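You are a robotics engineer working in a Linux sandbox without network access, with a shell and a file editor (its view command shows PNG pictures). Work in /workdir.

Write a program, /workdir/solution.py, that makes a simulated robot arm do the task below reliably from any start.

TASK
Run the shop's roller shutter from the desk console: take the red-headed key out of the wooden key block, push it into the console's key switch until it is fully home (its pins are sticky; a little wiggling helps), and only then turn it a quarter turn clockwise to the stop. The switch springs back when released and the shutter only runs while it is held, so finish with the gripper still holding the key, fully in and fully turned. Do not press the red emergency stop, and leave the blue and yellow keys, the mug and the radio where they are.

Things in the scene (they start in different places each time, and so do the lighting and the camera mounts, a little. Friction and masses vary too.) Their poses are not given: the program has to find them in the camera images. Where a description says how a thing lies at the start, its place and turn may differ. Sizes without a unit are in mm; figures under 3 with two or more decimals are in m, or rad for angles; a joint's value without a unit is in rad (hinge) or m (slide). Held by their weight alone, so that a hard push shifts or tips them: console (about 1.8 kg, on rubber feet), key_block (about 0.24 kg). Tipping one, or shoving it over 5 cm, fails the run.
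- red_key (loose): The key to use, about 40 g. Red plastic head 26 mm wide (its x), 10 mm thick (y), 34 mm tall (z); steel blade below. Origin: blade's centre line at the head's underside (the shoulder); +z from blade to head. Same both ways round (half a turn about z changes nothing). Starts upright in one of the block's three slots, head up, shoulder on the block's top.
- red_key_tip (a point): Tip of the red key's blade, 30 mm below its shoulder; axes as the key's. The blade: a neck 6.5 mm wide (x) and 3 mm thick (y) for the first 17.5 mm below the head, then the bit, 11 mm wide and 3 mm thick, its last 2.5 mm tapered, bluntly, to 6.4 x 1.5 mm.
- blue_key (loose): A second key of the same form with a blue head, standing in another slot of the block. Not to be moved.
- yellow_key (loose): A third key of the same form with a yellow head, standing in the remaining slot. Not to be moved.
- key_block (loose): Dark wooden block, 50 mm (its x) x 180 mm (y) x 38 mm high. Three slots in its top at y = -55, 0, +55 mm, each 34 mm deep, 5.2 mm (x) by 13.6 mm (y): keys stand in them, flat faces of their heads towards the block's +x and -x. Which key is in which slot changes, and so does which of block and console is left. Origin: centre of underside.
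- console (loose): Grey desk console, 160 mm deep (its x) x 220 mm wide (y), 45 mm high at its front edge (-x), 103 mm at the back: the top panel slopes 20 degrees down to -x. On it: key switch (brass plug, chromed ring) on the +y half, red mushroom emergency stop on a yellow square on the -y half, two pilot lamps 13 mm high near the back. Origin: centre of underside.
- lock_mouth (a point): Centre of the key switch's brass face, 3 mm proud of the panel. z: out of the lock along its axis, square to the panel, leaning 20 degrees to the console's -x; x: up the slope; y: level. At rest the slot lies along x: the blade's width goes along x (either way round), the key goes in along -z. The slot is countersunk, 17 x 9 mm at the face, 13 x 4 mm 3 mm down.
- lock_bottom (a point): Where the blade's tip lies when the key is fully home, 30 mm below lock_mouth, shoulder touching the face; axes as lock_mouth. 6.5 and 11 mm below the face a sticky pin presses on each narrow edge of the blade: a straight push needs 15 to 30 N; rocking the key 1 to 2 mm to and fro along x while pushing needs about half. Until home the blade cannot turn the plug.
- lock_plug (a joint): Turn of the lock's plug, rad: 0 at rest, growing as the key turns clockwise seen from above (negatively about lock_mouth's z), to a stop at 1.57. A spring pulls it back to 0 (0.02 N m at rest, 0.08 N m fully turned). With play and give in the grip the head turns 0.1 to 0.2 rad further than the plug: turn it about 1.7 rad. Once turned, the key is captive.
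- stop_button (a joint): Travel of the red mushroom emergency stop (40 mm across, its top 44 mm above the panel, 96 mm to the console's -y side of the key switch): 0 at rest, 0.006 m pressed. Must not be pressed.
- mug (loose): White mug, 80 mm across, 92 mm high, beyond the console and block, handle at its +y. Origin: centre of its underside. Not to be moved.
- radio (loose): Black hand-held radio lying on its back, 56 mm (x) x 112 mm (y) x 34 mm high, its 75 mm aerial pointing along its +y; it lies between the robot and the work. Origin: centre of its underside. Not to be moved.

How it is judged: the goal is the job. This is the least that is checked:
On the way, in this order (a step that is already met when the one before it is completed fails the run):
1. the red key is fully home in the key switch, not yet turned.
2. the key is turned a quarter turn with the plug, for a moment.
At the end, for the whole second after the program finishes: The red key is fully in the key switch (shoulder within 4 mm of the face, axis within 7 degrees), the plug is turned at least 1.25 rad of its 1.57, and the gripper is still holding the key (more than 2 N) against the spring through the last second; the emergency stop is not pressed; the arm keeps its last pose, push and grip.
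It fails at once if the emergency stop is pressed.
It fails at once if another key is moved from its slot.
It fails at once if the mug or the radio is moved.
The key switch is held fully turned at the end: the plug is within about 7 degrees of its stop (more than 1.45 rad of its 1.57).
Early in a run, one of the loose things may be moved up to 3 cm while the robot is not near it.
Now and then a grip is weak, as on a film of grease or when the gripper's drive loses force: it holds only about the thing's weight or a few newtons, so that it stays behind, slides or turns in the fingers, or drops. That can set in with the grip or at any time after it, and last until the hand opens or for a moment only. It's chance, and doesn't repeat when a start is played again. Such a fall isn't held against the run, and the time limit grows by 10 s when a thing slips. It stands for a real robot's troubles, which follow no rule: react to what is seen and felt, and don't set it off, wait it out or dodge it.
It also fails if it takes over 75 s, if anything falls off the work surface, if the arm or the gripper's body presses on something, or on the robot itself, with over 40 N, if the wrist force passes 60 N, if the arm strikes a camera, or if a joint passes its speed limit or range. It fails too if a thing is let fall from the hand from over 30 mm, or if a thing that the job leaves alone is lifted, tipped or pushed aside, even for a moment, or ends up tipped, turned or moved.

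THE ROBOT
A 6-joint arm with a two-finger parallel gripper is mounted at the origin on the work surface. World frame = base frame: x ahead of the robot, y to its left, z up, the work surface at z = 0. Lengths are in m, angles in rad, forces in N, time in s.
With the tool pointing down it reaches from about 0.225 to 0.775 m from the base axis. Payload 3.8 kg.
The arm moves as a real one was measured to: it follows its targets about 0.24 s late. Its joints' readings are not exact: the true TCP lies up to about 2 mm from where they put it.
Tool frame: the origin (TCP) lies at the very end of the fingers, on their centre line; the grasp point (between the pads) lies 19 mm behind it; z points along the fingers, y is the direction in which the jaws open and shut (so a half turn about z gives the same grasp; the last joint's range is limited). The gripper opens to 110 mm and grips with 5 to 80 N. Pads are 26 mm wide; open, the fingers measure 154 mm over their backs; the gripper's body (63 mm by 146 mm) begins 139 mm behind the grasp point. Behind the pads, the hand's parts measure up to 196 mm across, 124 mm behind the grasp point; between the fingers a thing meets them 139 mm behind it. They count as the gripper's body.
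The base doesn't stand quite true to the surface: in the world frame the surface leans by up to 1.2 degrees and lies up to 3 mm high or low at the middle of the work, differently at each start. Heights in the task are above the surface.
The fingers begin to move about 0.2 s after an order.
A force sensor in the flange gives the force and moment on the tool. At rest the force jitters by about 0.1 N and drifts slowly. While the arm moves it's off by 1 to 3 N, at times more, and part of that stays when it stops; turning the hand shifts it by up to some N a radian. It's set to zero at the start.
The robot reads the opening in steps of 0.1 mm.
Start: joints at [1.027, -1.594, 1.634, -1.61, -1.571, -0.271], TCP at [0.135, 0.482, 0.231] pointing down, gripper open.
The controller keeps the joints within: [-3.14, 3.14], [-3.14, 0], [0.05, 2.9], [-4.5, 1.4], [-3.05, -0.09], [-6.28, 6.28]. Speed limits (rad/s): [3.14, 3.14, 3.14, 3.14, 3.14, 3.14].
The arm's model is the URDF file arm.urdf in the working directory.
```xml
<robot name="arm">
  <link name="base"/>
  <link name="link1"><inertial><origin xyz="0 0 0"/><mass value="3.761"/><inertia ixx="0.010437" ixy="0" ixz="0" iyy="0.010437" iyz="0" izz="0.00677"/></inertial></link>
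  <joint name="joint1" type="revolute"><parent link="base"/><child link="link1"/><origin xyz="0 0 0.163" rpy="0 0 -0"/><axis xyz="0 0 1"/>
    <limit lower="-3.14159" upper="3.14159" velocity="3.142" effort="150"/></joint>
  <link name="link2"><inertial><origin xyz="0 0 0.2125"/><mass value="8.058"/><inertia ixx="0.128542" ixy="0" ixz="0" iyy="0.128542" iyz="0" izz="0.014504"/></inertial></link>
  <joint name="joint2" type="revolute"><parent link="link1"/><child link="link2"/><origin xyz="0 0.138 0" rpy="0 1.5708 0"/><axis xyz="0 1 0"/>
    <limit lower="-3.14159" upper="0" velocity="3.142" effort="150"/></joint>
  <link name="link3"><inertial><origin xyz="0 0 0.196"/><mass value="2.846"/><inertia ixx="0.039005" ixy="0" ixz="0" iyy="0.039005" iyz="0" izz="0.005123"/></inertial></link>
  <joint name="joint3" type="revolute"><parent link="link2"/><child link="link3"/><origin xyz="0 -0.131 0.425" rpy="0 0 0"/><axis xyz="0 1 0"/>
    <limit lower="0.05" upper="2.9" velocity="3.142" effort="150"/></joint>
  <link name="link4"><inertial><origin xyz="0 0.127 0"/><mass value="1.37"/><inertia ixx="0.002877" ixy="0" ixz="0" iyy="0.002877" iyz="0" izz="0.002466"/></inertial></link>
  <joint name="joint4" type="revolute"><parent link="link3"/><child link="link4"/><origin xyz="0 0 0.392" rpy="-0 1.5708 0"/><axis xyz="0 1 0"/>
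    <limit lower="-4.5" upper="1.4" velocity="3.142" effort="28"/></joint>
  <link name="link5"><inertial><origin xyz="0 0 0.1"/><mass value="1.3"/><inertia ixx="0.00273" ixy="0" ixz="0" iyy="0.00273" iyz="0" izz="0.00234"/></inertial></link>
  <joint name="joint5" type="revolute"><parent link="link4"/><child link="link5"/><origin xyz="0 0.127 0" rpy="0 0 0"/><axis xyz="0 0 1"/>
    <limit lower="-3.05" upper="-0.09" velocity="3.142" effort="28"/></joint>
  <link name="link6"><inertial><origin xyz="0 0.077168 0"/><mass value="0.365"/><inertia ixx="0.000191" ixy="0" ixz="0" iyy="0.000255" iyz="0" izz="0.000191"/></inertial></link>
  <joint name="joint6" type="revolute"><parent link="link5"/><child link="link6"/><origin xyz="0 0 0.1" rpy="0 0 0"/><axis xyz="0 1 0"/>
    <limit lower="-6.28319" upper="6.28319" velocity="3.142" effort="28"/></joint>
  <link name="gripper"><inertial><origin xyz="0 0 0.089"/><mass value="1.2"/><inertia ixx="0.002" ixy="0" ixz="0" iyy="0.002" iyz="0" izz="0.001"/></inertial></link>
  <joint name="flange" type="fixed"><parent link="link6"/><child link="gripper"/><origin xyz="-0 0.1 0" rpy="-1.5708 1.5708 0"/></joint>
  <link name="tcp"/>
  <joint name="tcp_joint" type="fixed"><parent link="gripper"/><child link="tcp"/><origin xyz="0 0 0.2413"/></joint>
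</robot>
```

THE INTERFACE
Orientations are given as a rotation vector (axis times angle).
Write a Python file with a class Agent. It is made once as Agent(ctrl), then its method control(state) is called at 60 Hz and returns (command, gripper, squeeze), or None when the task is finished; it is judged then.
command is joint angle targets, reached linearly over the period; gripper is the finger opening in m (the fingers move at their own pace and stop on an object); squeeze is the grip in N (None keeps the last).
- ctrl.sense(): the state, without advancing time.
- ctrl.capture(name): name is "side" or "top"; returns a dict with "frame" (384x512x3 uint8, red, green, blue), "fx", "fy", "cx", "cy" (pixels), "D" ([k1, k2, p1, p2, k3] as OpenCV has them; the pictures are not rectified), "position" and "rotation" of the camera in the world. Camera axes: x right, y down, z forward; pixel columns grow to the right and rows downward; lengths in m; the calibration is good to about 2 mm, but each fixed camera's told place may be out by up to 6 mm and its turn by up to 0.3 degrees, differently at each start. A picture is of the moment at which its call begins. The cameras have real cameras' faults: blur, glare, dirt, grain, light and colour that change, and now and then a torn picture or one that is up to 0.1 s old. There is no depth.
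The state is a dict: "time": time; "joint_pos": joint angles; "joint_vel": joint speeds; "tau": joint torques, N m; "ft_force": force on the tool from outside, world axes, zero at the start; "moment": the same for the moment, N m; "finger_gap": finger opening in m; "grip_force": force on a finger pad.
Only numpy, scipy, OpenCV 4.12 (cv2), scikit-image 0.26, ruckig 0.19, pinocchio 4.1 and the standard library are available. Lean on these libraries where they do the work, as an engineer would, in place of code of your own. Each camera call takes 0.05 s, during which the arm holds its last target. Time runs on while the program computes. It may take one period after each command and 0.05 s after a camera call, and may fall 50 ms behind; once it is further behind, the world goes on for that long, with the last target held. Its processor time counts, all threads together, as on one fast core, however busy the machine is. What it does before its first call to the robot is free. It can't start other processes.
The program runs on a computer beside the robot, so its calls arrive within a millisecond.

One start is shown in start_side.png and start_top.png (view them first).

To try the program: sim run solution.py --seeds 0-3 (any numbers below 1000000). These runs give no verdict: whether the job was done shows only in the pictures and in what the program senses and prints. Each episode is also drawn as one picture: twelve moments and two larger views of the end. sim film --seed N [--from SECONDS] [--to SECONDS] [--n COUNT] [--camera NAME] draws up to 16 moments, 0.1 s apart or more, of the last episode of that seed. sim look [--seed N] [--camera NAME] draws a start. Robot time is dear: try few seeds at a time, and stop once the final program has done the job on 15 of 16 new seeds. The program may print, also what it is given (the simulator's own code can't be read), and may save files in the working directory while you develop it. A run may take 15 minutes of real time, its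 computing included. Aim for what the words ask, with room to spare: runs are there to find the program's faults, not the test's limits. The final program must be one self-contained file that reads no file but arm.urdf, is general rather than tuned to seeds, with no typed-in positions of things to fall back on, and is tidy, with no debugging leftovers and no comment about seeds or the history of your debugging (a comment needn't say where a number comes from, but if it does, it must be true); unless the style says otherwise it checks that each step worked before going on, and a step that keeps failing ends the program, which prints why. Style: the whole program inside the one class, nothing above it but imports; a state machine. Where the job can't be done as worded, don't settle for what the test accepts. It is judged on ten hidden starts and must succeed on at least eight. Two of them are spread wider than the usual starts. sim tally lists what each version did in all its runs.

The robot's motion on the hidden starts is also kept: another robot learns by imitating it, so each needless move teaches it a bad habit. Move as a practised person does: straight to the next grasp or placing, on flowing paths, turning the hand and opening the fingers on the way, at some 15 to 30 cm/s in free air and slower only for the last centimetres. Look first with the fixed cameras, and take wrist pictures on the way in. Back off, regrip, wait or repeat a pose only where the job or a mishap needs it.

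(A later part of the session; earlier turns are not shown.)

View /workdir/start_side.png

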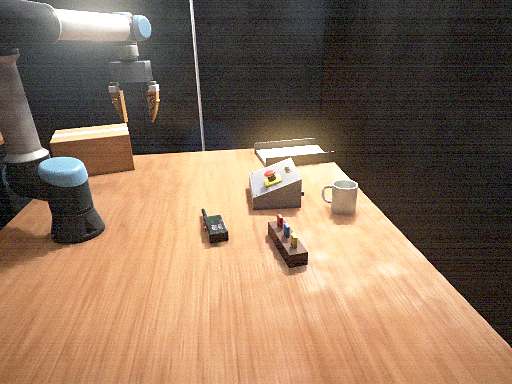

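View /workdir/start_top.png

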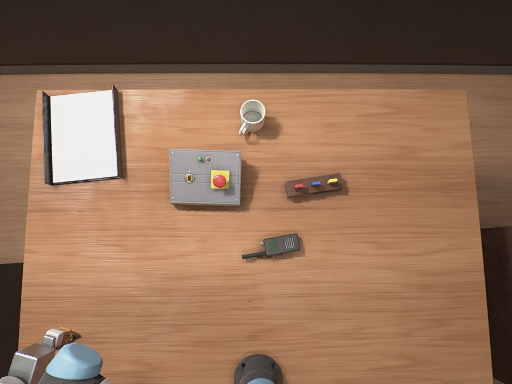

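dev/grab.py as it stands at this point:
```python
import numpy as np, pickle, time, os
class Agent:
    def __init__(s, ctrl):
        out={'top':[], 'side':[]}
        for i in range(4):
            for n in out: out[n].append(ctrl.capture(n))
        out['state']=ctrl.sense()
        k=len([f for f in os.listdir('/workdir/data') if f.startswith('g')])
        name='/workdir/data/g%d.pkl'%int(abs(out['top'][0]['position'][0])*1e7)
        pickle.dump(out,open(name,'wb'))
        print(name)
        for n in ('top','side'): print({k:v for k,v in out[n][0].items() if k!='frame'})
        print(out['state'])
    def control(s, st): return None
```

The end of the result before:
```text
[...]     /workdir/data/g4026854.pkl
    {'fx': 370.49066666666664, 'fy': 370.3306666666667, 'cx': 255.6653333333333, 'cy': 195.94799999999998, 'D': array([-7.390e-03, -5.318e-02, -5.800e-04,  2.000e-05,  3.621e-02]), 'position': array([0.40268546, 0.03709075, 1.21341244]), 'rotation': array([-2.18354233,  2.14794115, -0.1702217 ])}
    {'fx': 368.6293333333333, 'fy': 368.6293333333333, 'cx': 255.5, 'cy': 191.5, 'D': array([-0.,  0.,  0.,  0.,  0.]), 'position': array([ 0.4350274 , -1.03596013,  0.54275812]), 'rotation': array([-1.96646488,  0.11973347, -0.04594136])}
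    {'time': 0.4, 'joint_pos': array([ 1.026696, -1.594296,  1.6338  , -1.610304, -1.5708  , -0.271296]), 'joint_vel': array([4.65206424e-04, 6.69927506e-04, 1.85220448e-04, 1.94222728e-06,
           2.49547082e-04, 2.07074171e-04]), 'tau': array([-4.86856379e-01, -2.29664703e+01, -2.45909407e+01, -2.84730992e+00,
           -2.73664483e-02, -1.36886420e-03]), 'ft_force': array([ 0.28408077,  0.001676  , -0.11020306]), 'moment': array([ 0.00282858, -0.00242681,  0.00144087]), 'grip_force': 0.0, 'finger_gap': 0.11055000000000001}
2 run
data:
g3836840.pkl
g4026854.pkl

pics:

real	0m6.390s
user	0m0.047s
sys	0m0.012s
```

```bash
cd /workdir; sed -i '/for n in (.top/d;/print(out/d' dev/grab.py; sim run dev/grab.py --seeds 2-13 | grep -E "pkl" ; sim look --seed 3; ls pics; cat > dev/mont.py <<'E'
import pickle,glob,cv2,numpy as np,os
fs=sorted(glob.glob('data/g*.pkl'),key=os.path.getmtime)
for n in('top','side'):
    ims=[pickle.load(open(f,'rb'))[n][0]['frame'][...,::-1] for f in fs][:12]
    cv2.imwrite(f'/tmp/{n}.png',np.vstack([np.hstack(ims[i:i+4]) for i in range(0,12,4)]))
E
python dev/mont.py
```

View /tmp/top.png

View /tmp/side.png

```text
    /workdir/data/g3761570.pkl
    /workdir/data/g3846758.pkl
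    /workdir/data/g4138440.pkl
    /workdir/data/g3869172.pkl
    /workdir/data/g3955258.pkl
    /workdir/data/g3560508.pkl
    /workdir/data/g3912607.pkl
    /workdir/data/g4138663.pkl
    /workdir/data/g3957320.pkl
    /workdir/data/g3843045.pkl
    /workdir/data/g3749362.pkl
    /workdir/data/g4211178.pkl
picture: /workdir/pics/look_1.png
look_1.png
```

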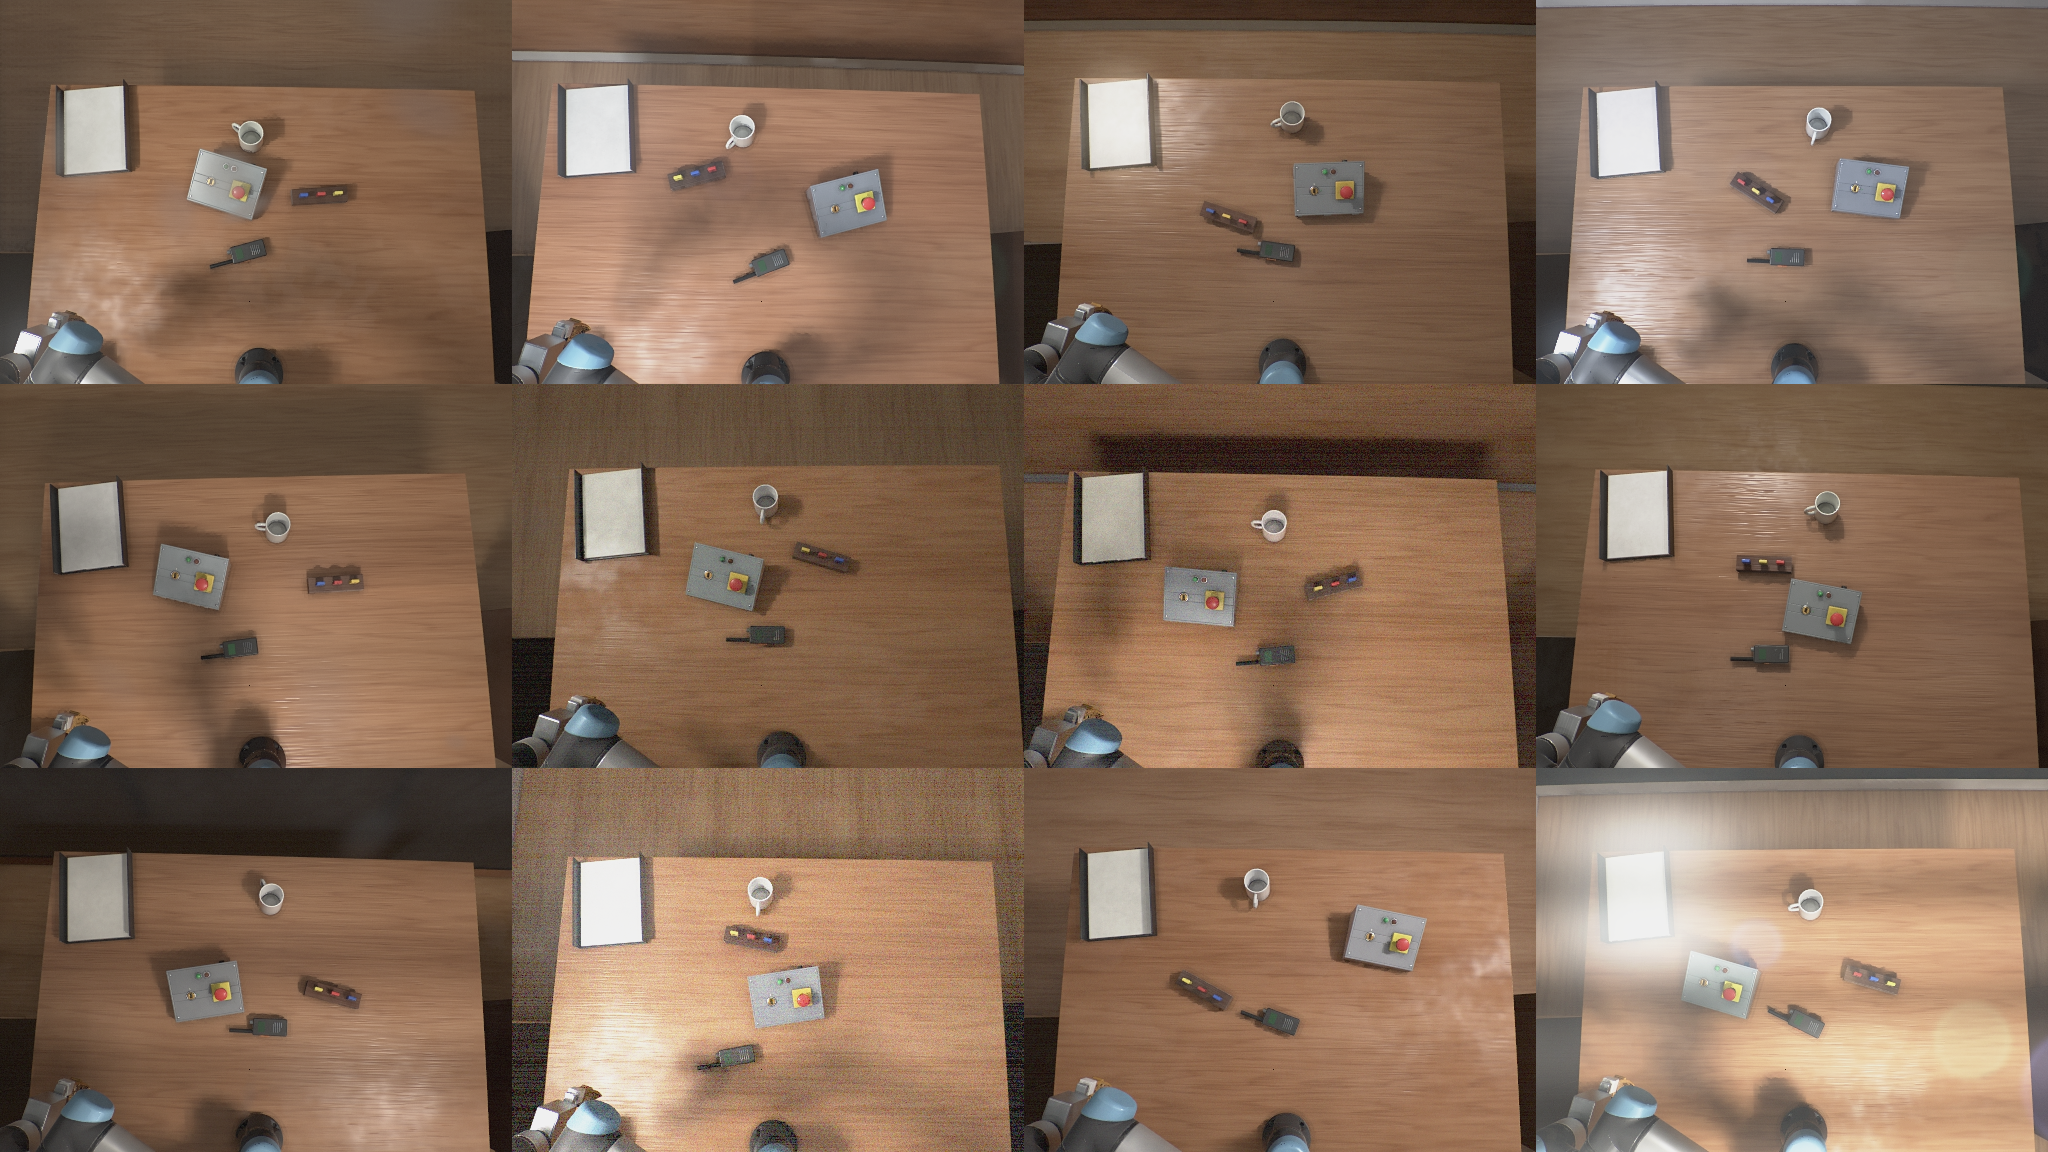

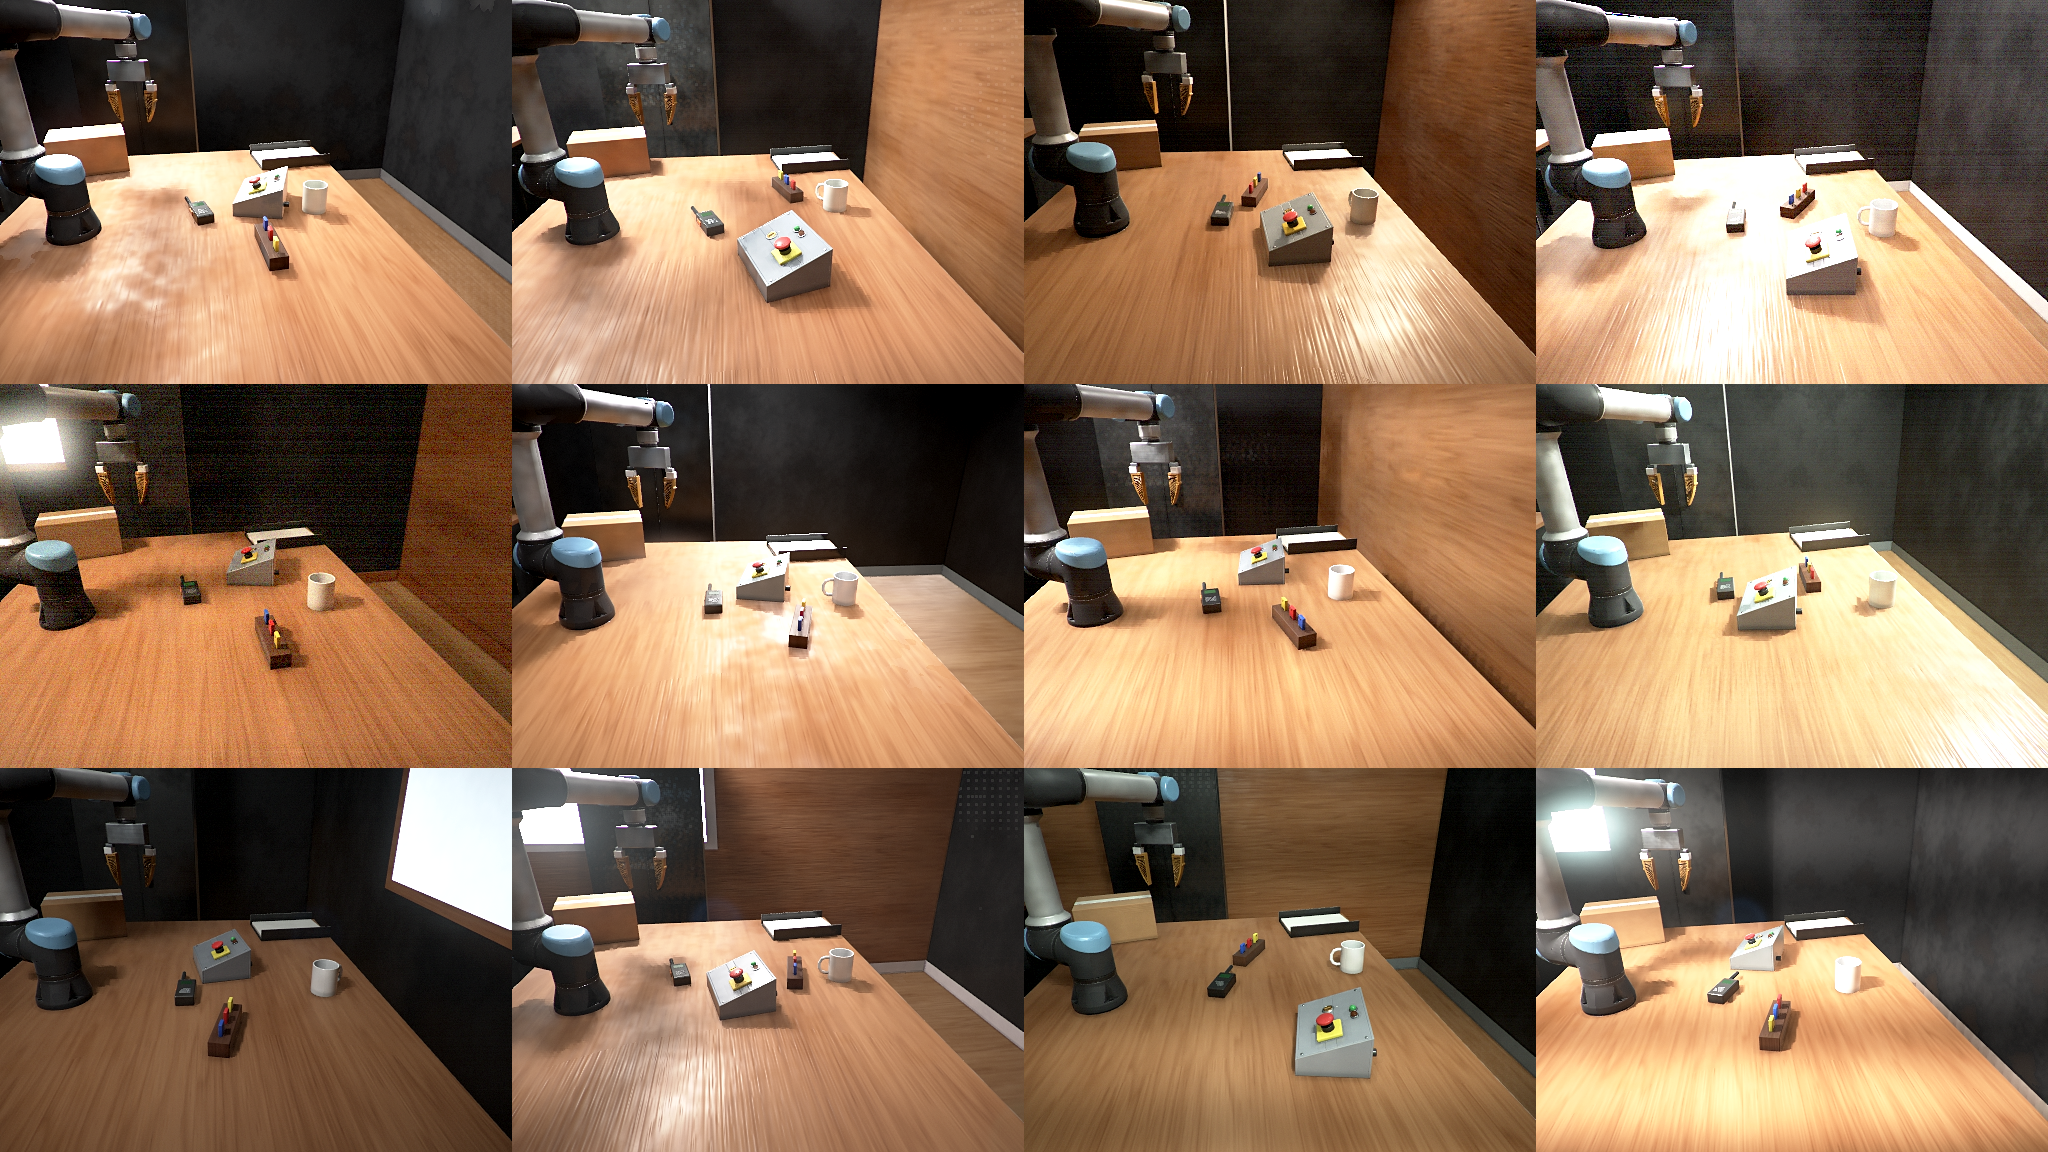

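```bash
cd /workdir; cat > dev/common.py <<'E'
import pickle,glob,cv2,numpy as np,os
from scipy.spatial.transform import Rotation as Rot
def load():
    fs=sorted(glob.glob('/workdir/data/g*.pkl'),key=os.path.getmtime)
    return [pickle.load(open(f,'rb')) for f in fs]
def proj(c,P):
    R=Rot.from_rotvec(c['rotation']).as_matrix()
    K=np.array([[c['fx'],0,c['cx']],[0,c['fy'],c['cy']],[0,0,1]])
    Q=(np.asarray(P,float).reshape(-1,3)-c['position'])@R
    return cv2.projectPoints(Q,np.zeros(3),np.zeros(3),K,c['D'])[0].reshape(-1,2)
def mean(d,n): return np.mean([c['frame'] for c in d[n]],0).astype(np.float32)
def grid(ims,n):
    ims=list(ims)
    while len(ims)%n: ims.append(np.zeros_like(ims[0]))
    return np.vstack([np.hstack(ims[i:i+n]) for i in range(0,len(ims),n)])
def save(f,im): cv2.imwrite(f,np.clip(im,0,255).astype(np.uint8)[...,::-1])
E
cat > dev/z.py <<'E'
from common import *
D=load()
for n in('top','side'):
    ims=[]
    for d in D[:12]:
        c=d[n][0];u=proj(c,[0,0,0.03 if n=='top' else .11])[0]
        w,h=(80,64) if n=='top' else (100,110)
        s=6 if n=='top' else 4
        ims.append(cv2.resize(cv2.getRectSubPix(mean(d,n),(w,h),tuple(u)),None,fx=s,fy=s,interpolation=cv2.INTER_CUBIC))
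    save(f'/tmp/{n}.png',grid(ims,4))
E
python dev/z.py
```

View /tmp/top.png

View /tmp/side.png

View /workdir/pics/look_1.png

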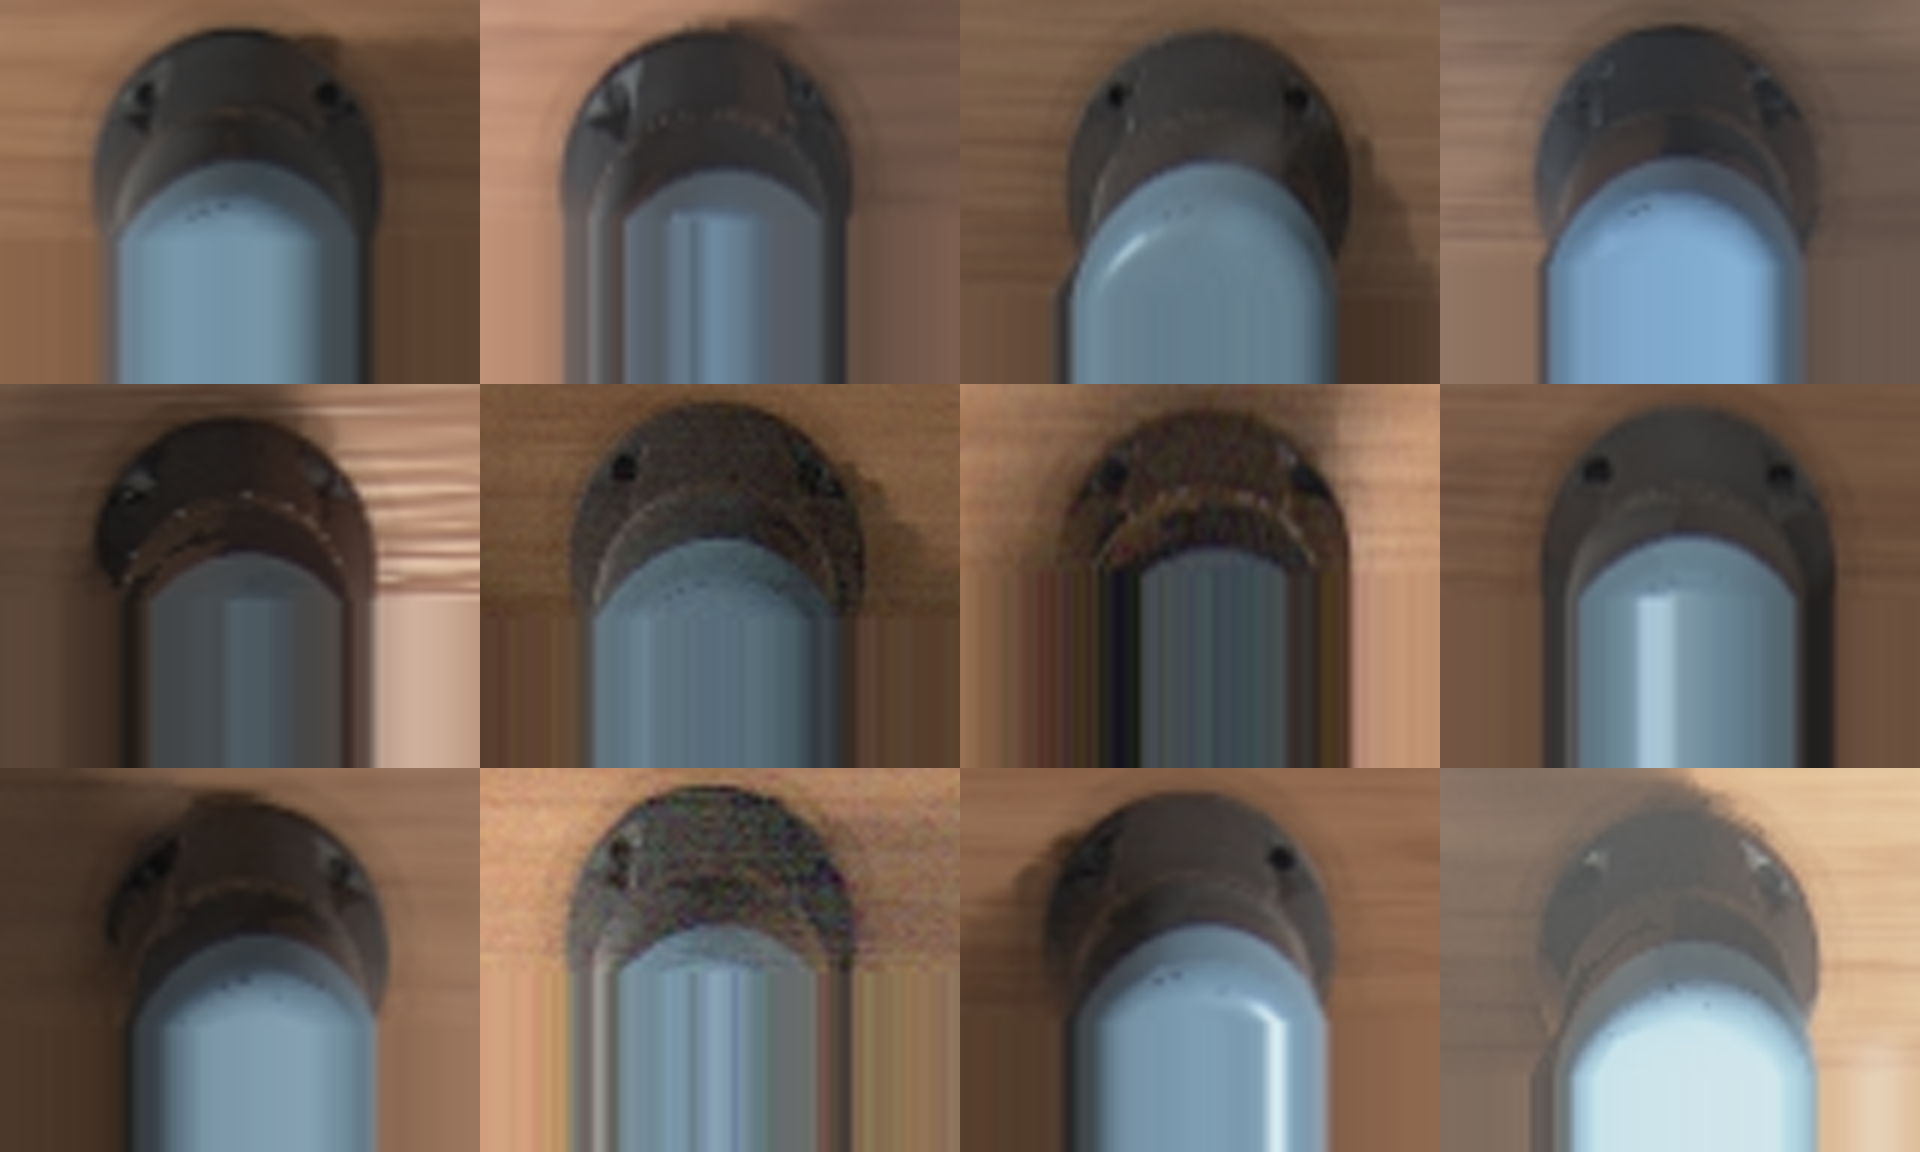

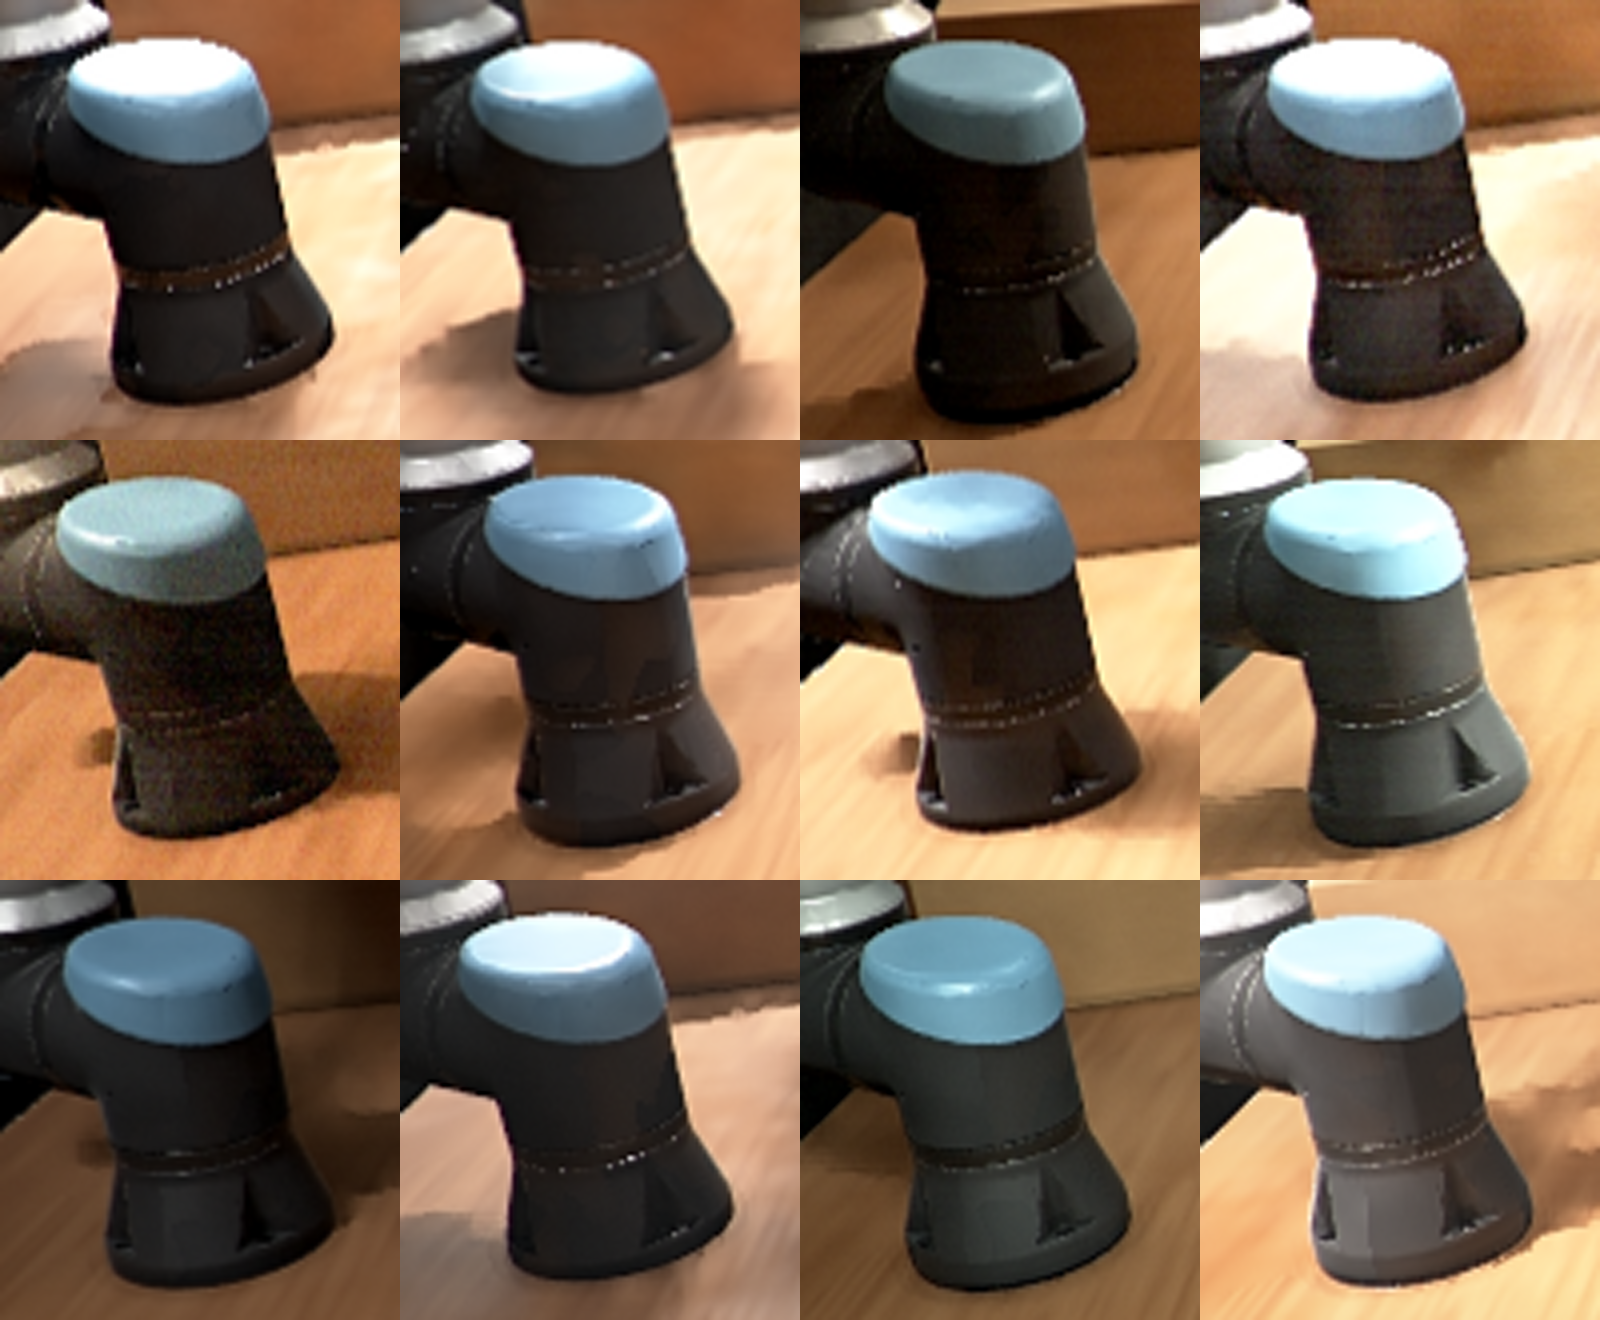

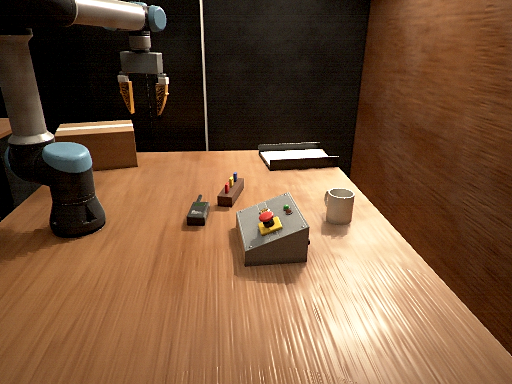

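```bash
cd /workdir; cat > dev/z2.py <<'E'
from common import *
from scipy.optimize import minimize
from scipy import ndimage as ni
D=load()
def back(c,uv,z):
    R=Rot.from_rotvec(c['rotation']).as_matrix()
    K=np.array([[c['fx'],0,c['cx']],[0,c['fy'],c['cy']],[0,0,1]])
    r=R@np.r_[cv2.undistortPoints(np.array([[uv]],float),K,c['D']).ravel(),1]
    return c['position']+r*(z-c['position'][2])/r[2]
s,co=np.sin(np.radians(20)),np.cos(np.radians(20))
def W(p,a,b,h=0):
    a,b=np.broadcast_arrays(a,b)
    L=np.stack([a*co-h*s,b,.074+a*s+h*co+p[3]],-1).reshape(-1,3)
    return L@Rot.from_rotvec([0,0,p[2]]).as_matrix().T+[p[0],p[1],0]
ims=[];sd=[];ks=[]
for d in D:
    c=d['top'][0];im=mean(d,'top');R,G,B=im.transpose(2,0,1)
    red=cv2.GaussianBlur(np.minimum(R-G,R-2*G+B),(0,0),4)
    v,u=np.unravel_index(red.argmax(),red.shape);P=back(c,(u,v),.115)
    t=np.linspace(-.9,.9,30);A=.08/co
    def sc(p,e=.003):
        p=np.r_[p[:3],0];tot=0
        for sg,k in((1,-e),(-1,e)):
            a=np.r_[t*A,t*A,t*0+A+k,t*0-A-k];b=np.r_[t*0+.11+k,t*0-.11-k,t*.11,t*.11]
            uv=proj(c,W(p,a,b));tot+=sg*ni.map_coordinates(B,uv.T[::-1],order=1).mean()
        return -tot
    best=min(([P[0]+dx*np.cos(y)-.048*np.sin(y),P[1]+dx*np.sin(y)+.048*np.cos(y),y] for y in np.arange(-.6,.6,.04) for dx in (0.005,.015,.025)),key=lambda p:sc(p,.008))
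    for e in(.008,.003): best=minimize(lambda x:sc(x*[.01,.01,.1],e),np.array(best)/[.01,.01,.1],method='Powell').x*[.01,.01,.1]
    print(best,sc(best))
    a,b=np.meshgrid(np.arange(.1,-.1,-.0005),np.arange(.125,-.125,-.0005),indexing='ij')
    uv=proj(c,W(np.r_[best,0],a,b)).reshape(*a.shape,2).astype(np.float32)
    ims.append(cv2.remap(im,uv,None,cv2.INTER_CUBIC))
    c=d['side'][0];u=proj(c,[best[0],best[1],.06])[0]
    sd.append(cv2.resize(cv2.getRectSubPix(mean(d,'side'),(100,90),tuple(u)),None,fx=5,fy=5,interpolation=cv2.INTER_CUBIC))
save('/tmp/top.png',grid(ims[:12],4));save('/tmp/side.png',grid(sd[:12],4));save('/tmp/a.png',cv2.resize(np.mean(ims,0),None,fx=2,fy=2))
E
python dev/z2.py
```

View /tmp/top.png

View /tmp/side.png

View /tmp/a.png

```text
[ 0.58731535  0.1122989  -0.29139057] -67.81409
[ 0.53503433 -0.24468443  0.27048673] -65.07571
[ 0.5543392  -0.14389031  0.05213253] -37.99842
[ 0.56538237 -0.24177212 -0.13570009] -60.227074
[ 0.58265562  0.21564757 -0.25381751] -59.26088
[ 0.55359344  0.18059558 -0.24596442] -48.95098
[ 0.50830523  0.2547216  -0.07026184] -60.99209
[ 0.45746838 -0.0595768  -0.1643909 ] -47.423176
[0.45796549 0.17519108 0.17216215] -53.40084
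[ 0.46374306 -0.02780465  0.16805903] -70.68473
[ 0.62374337 -0.29880278 -0.1949482 ] -69.1203
[ 0.45842849  0.26783066 -0.28121573] -43.529068
[ 0.52522442  0.12451439 -0.2064989 ] -75.155266
[ 0.45917254 -0.23805448 -0.14658061] -36.018837
```

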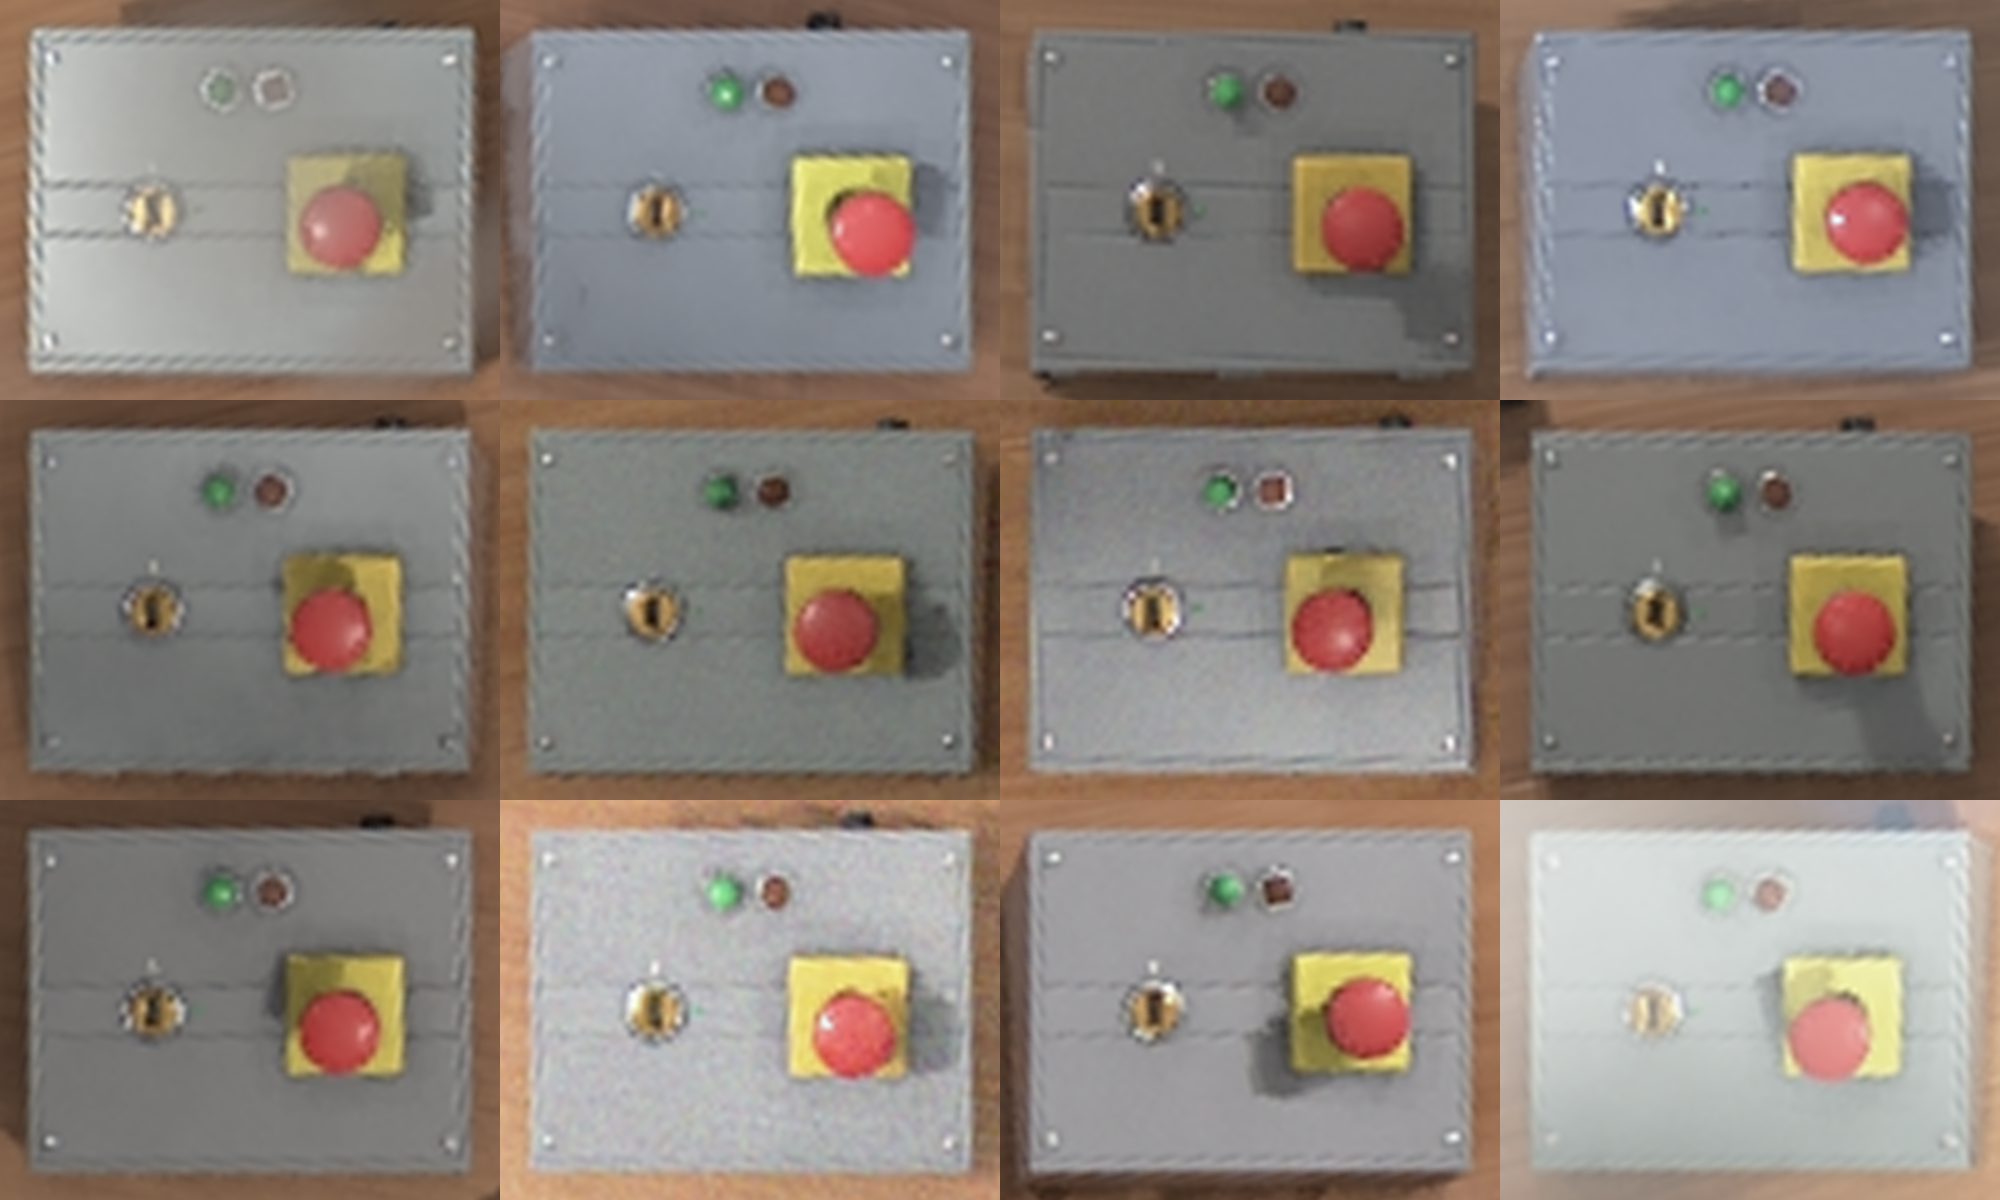

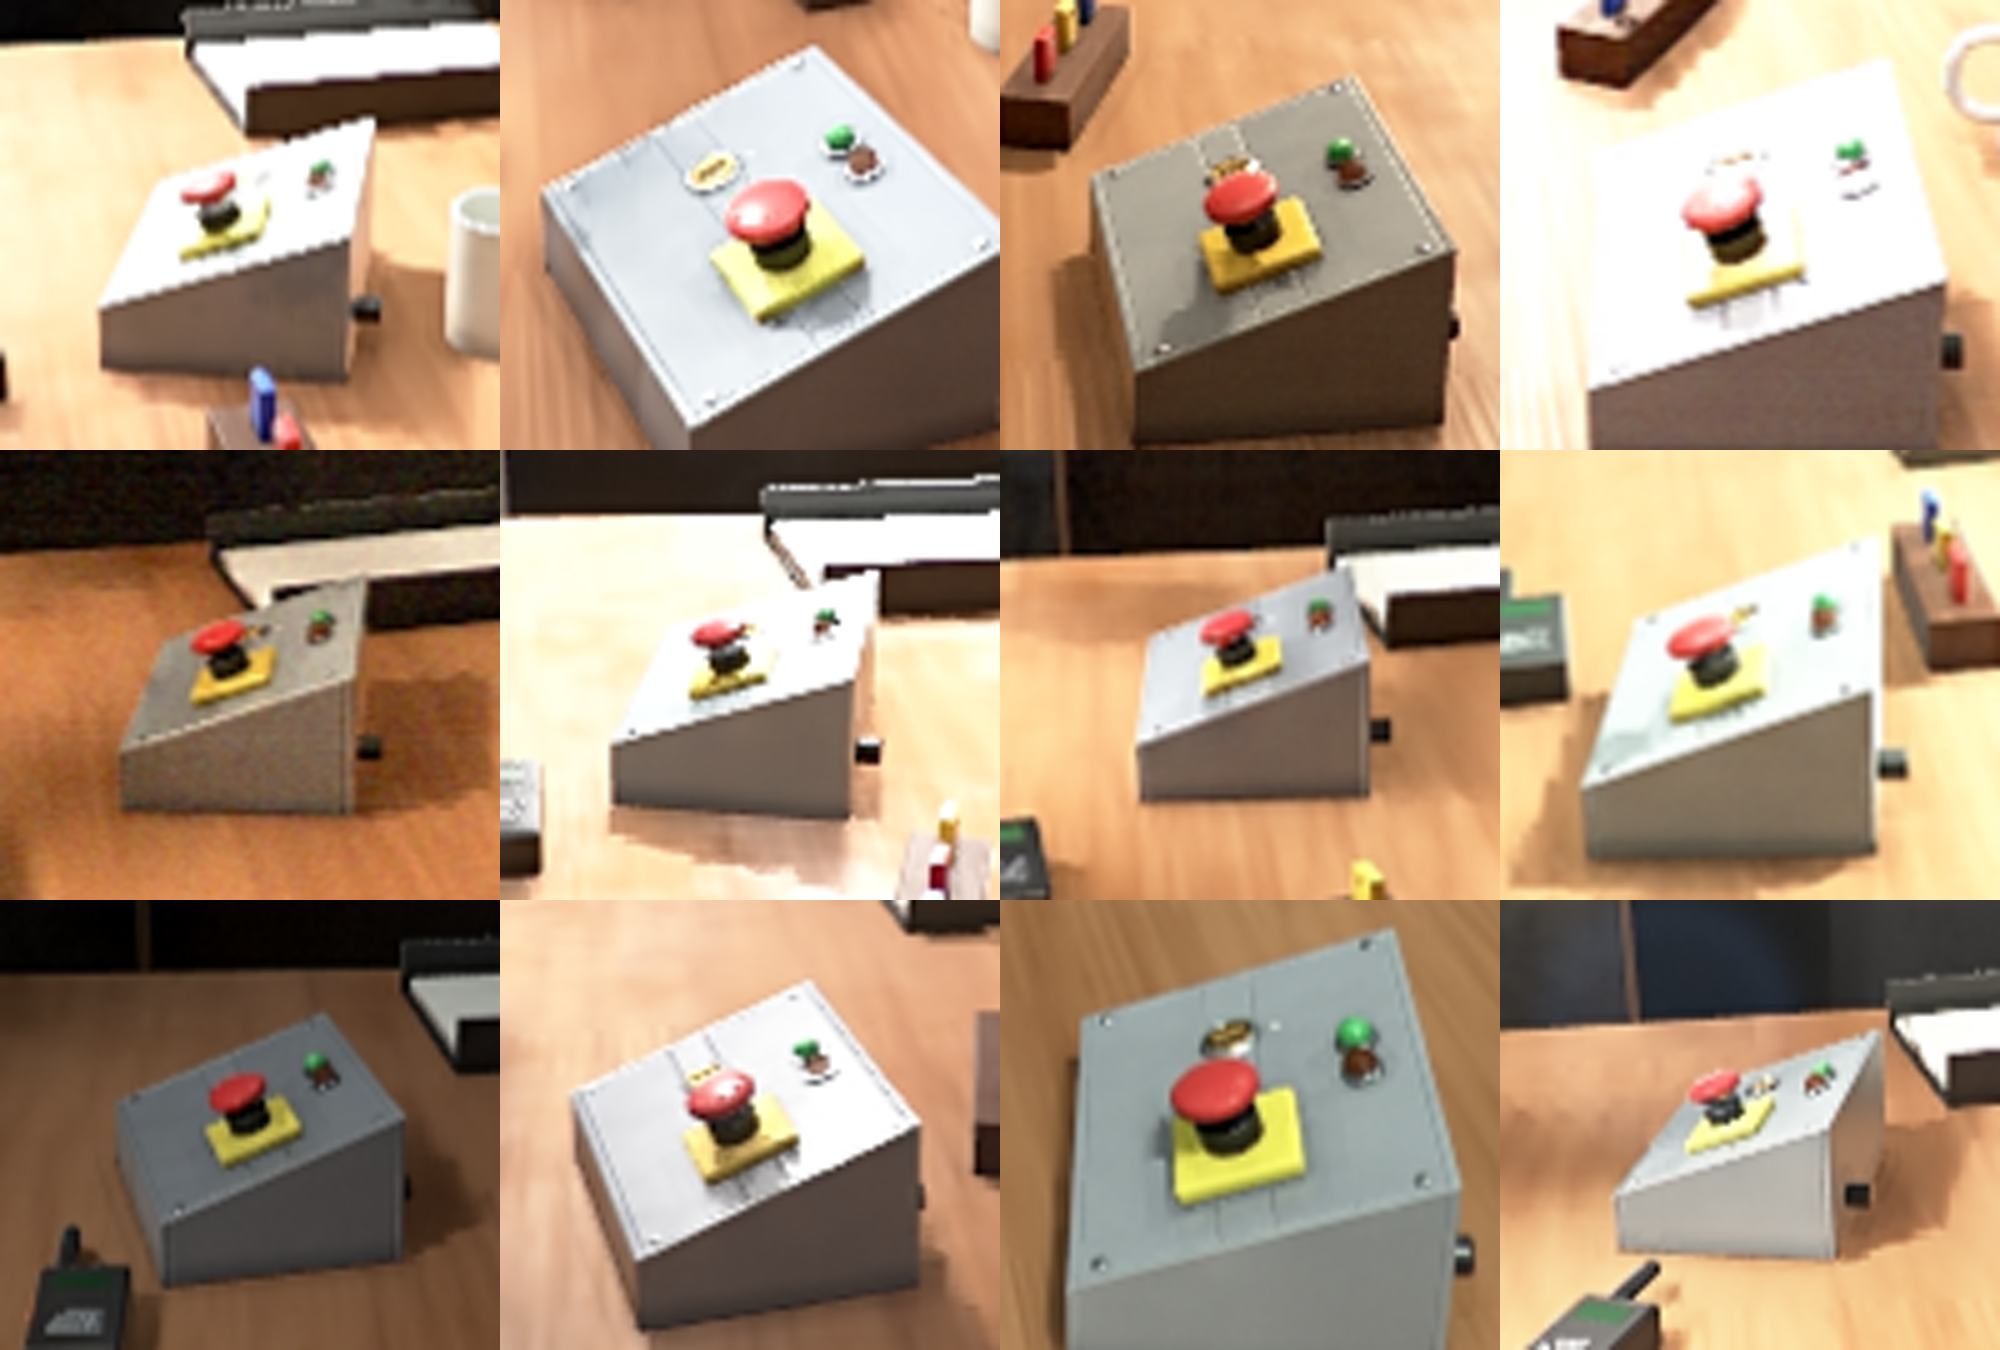

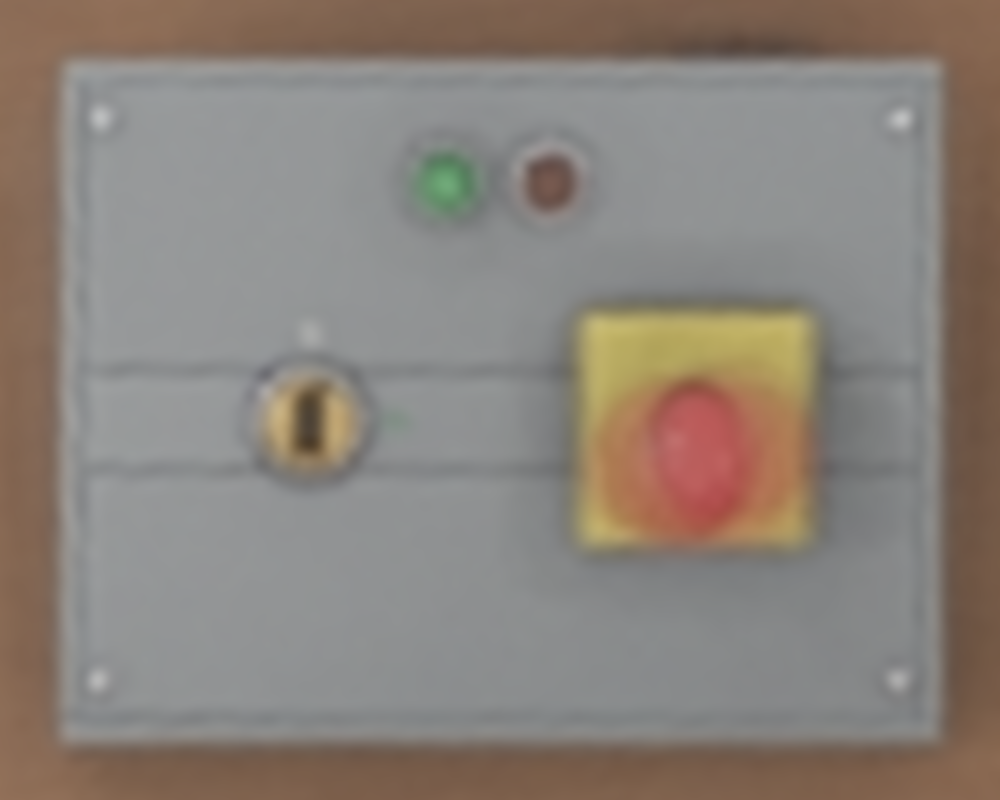

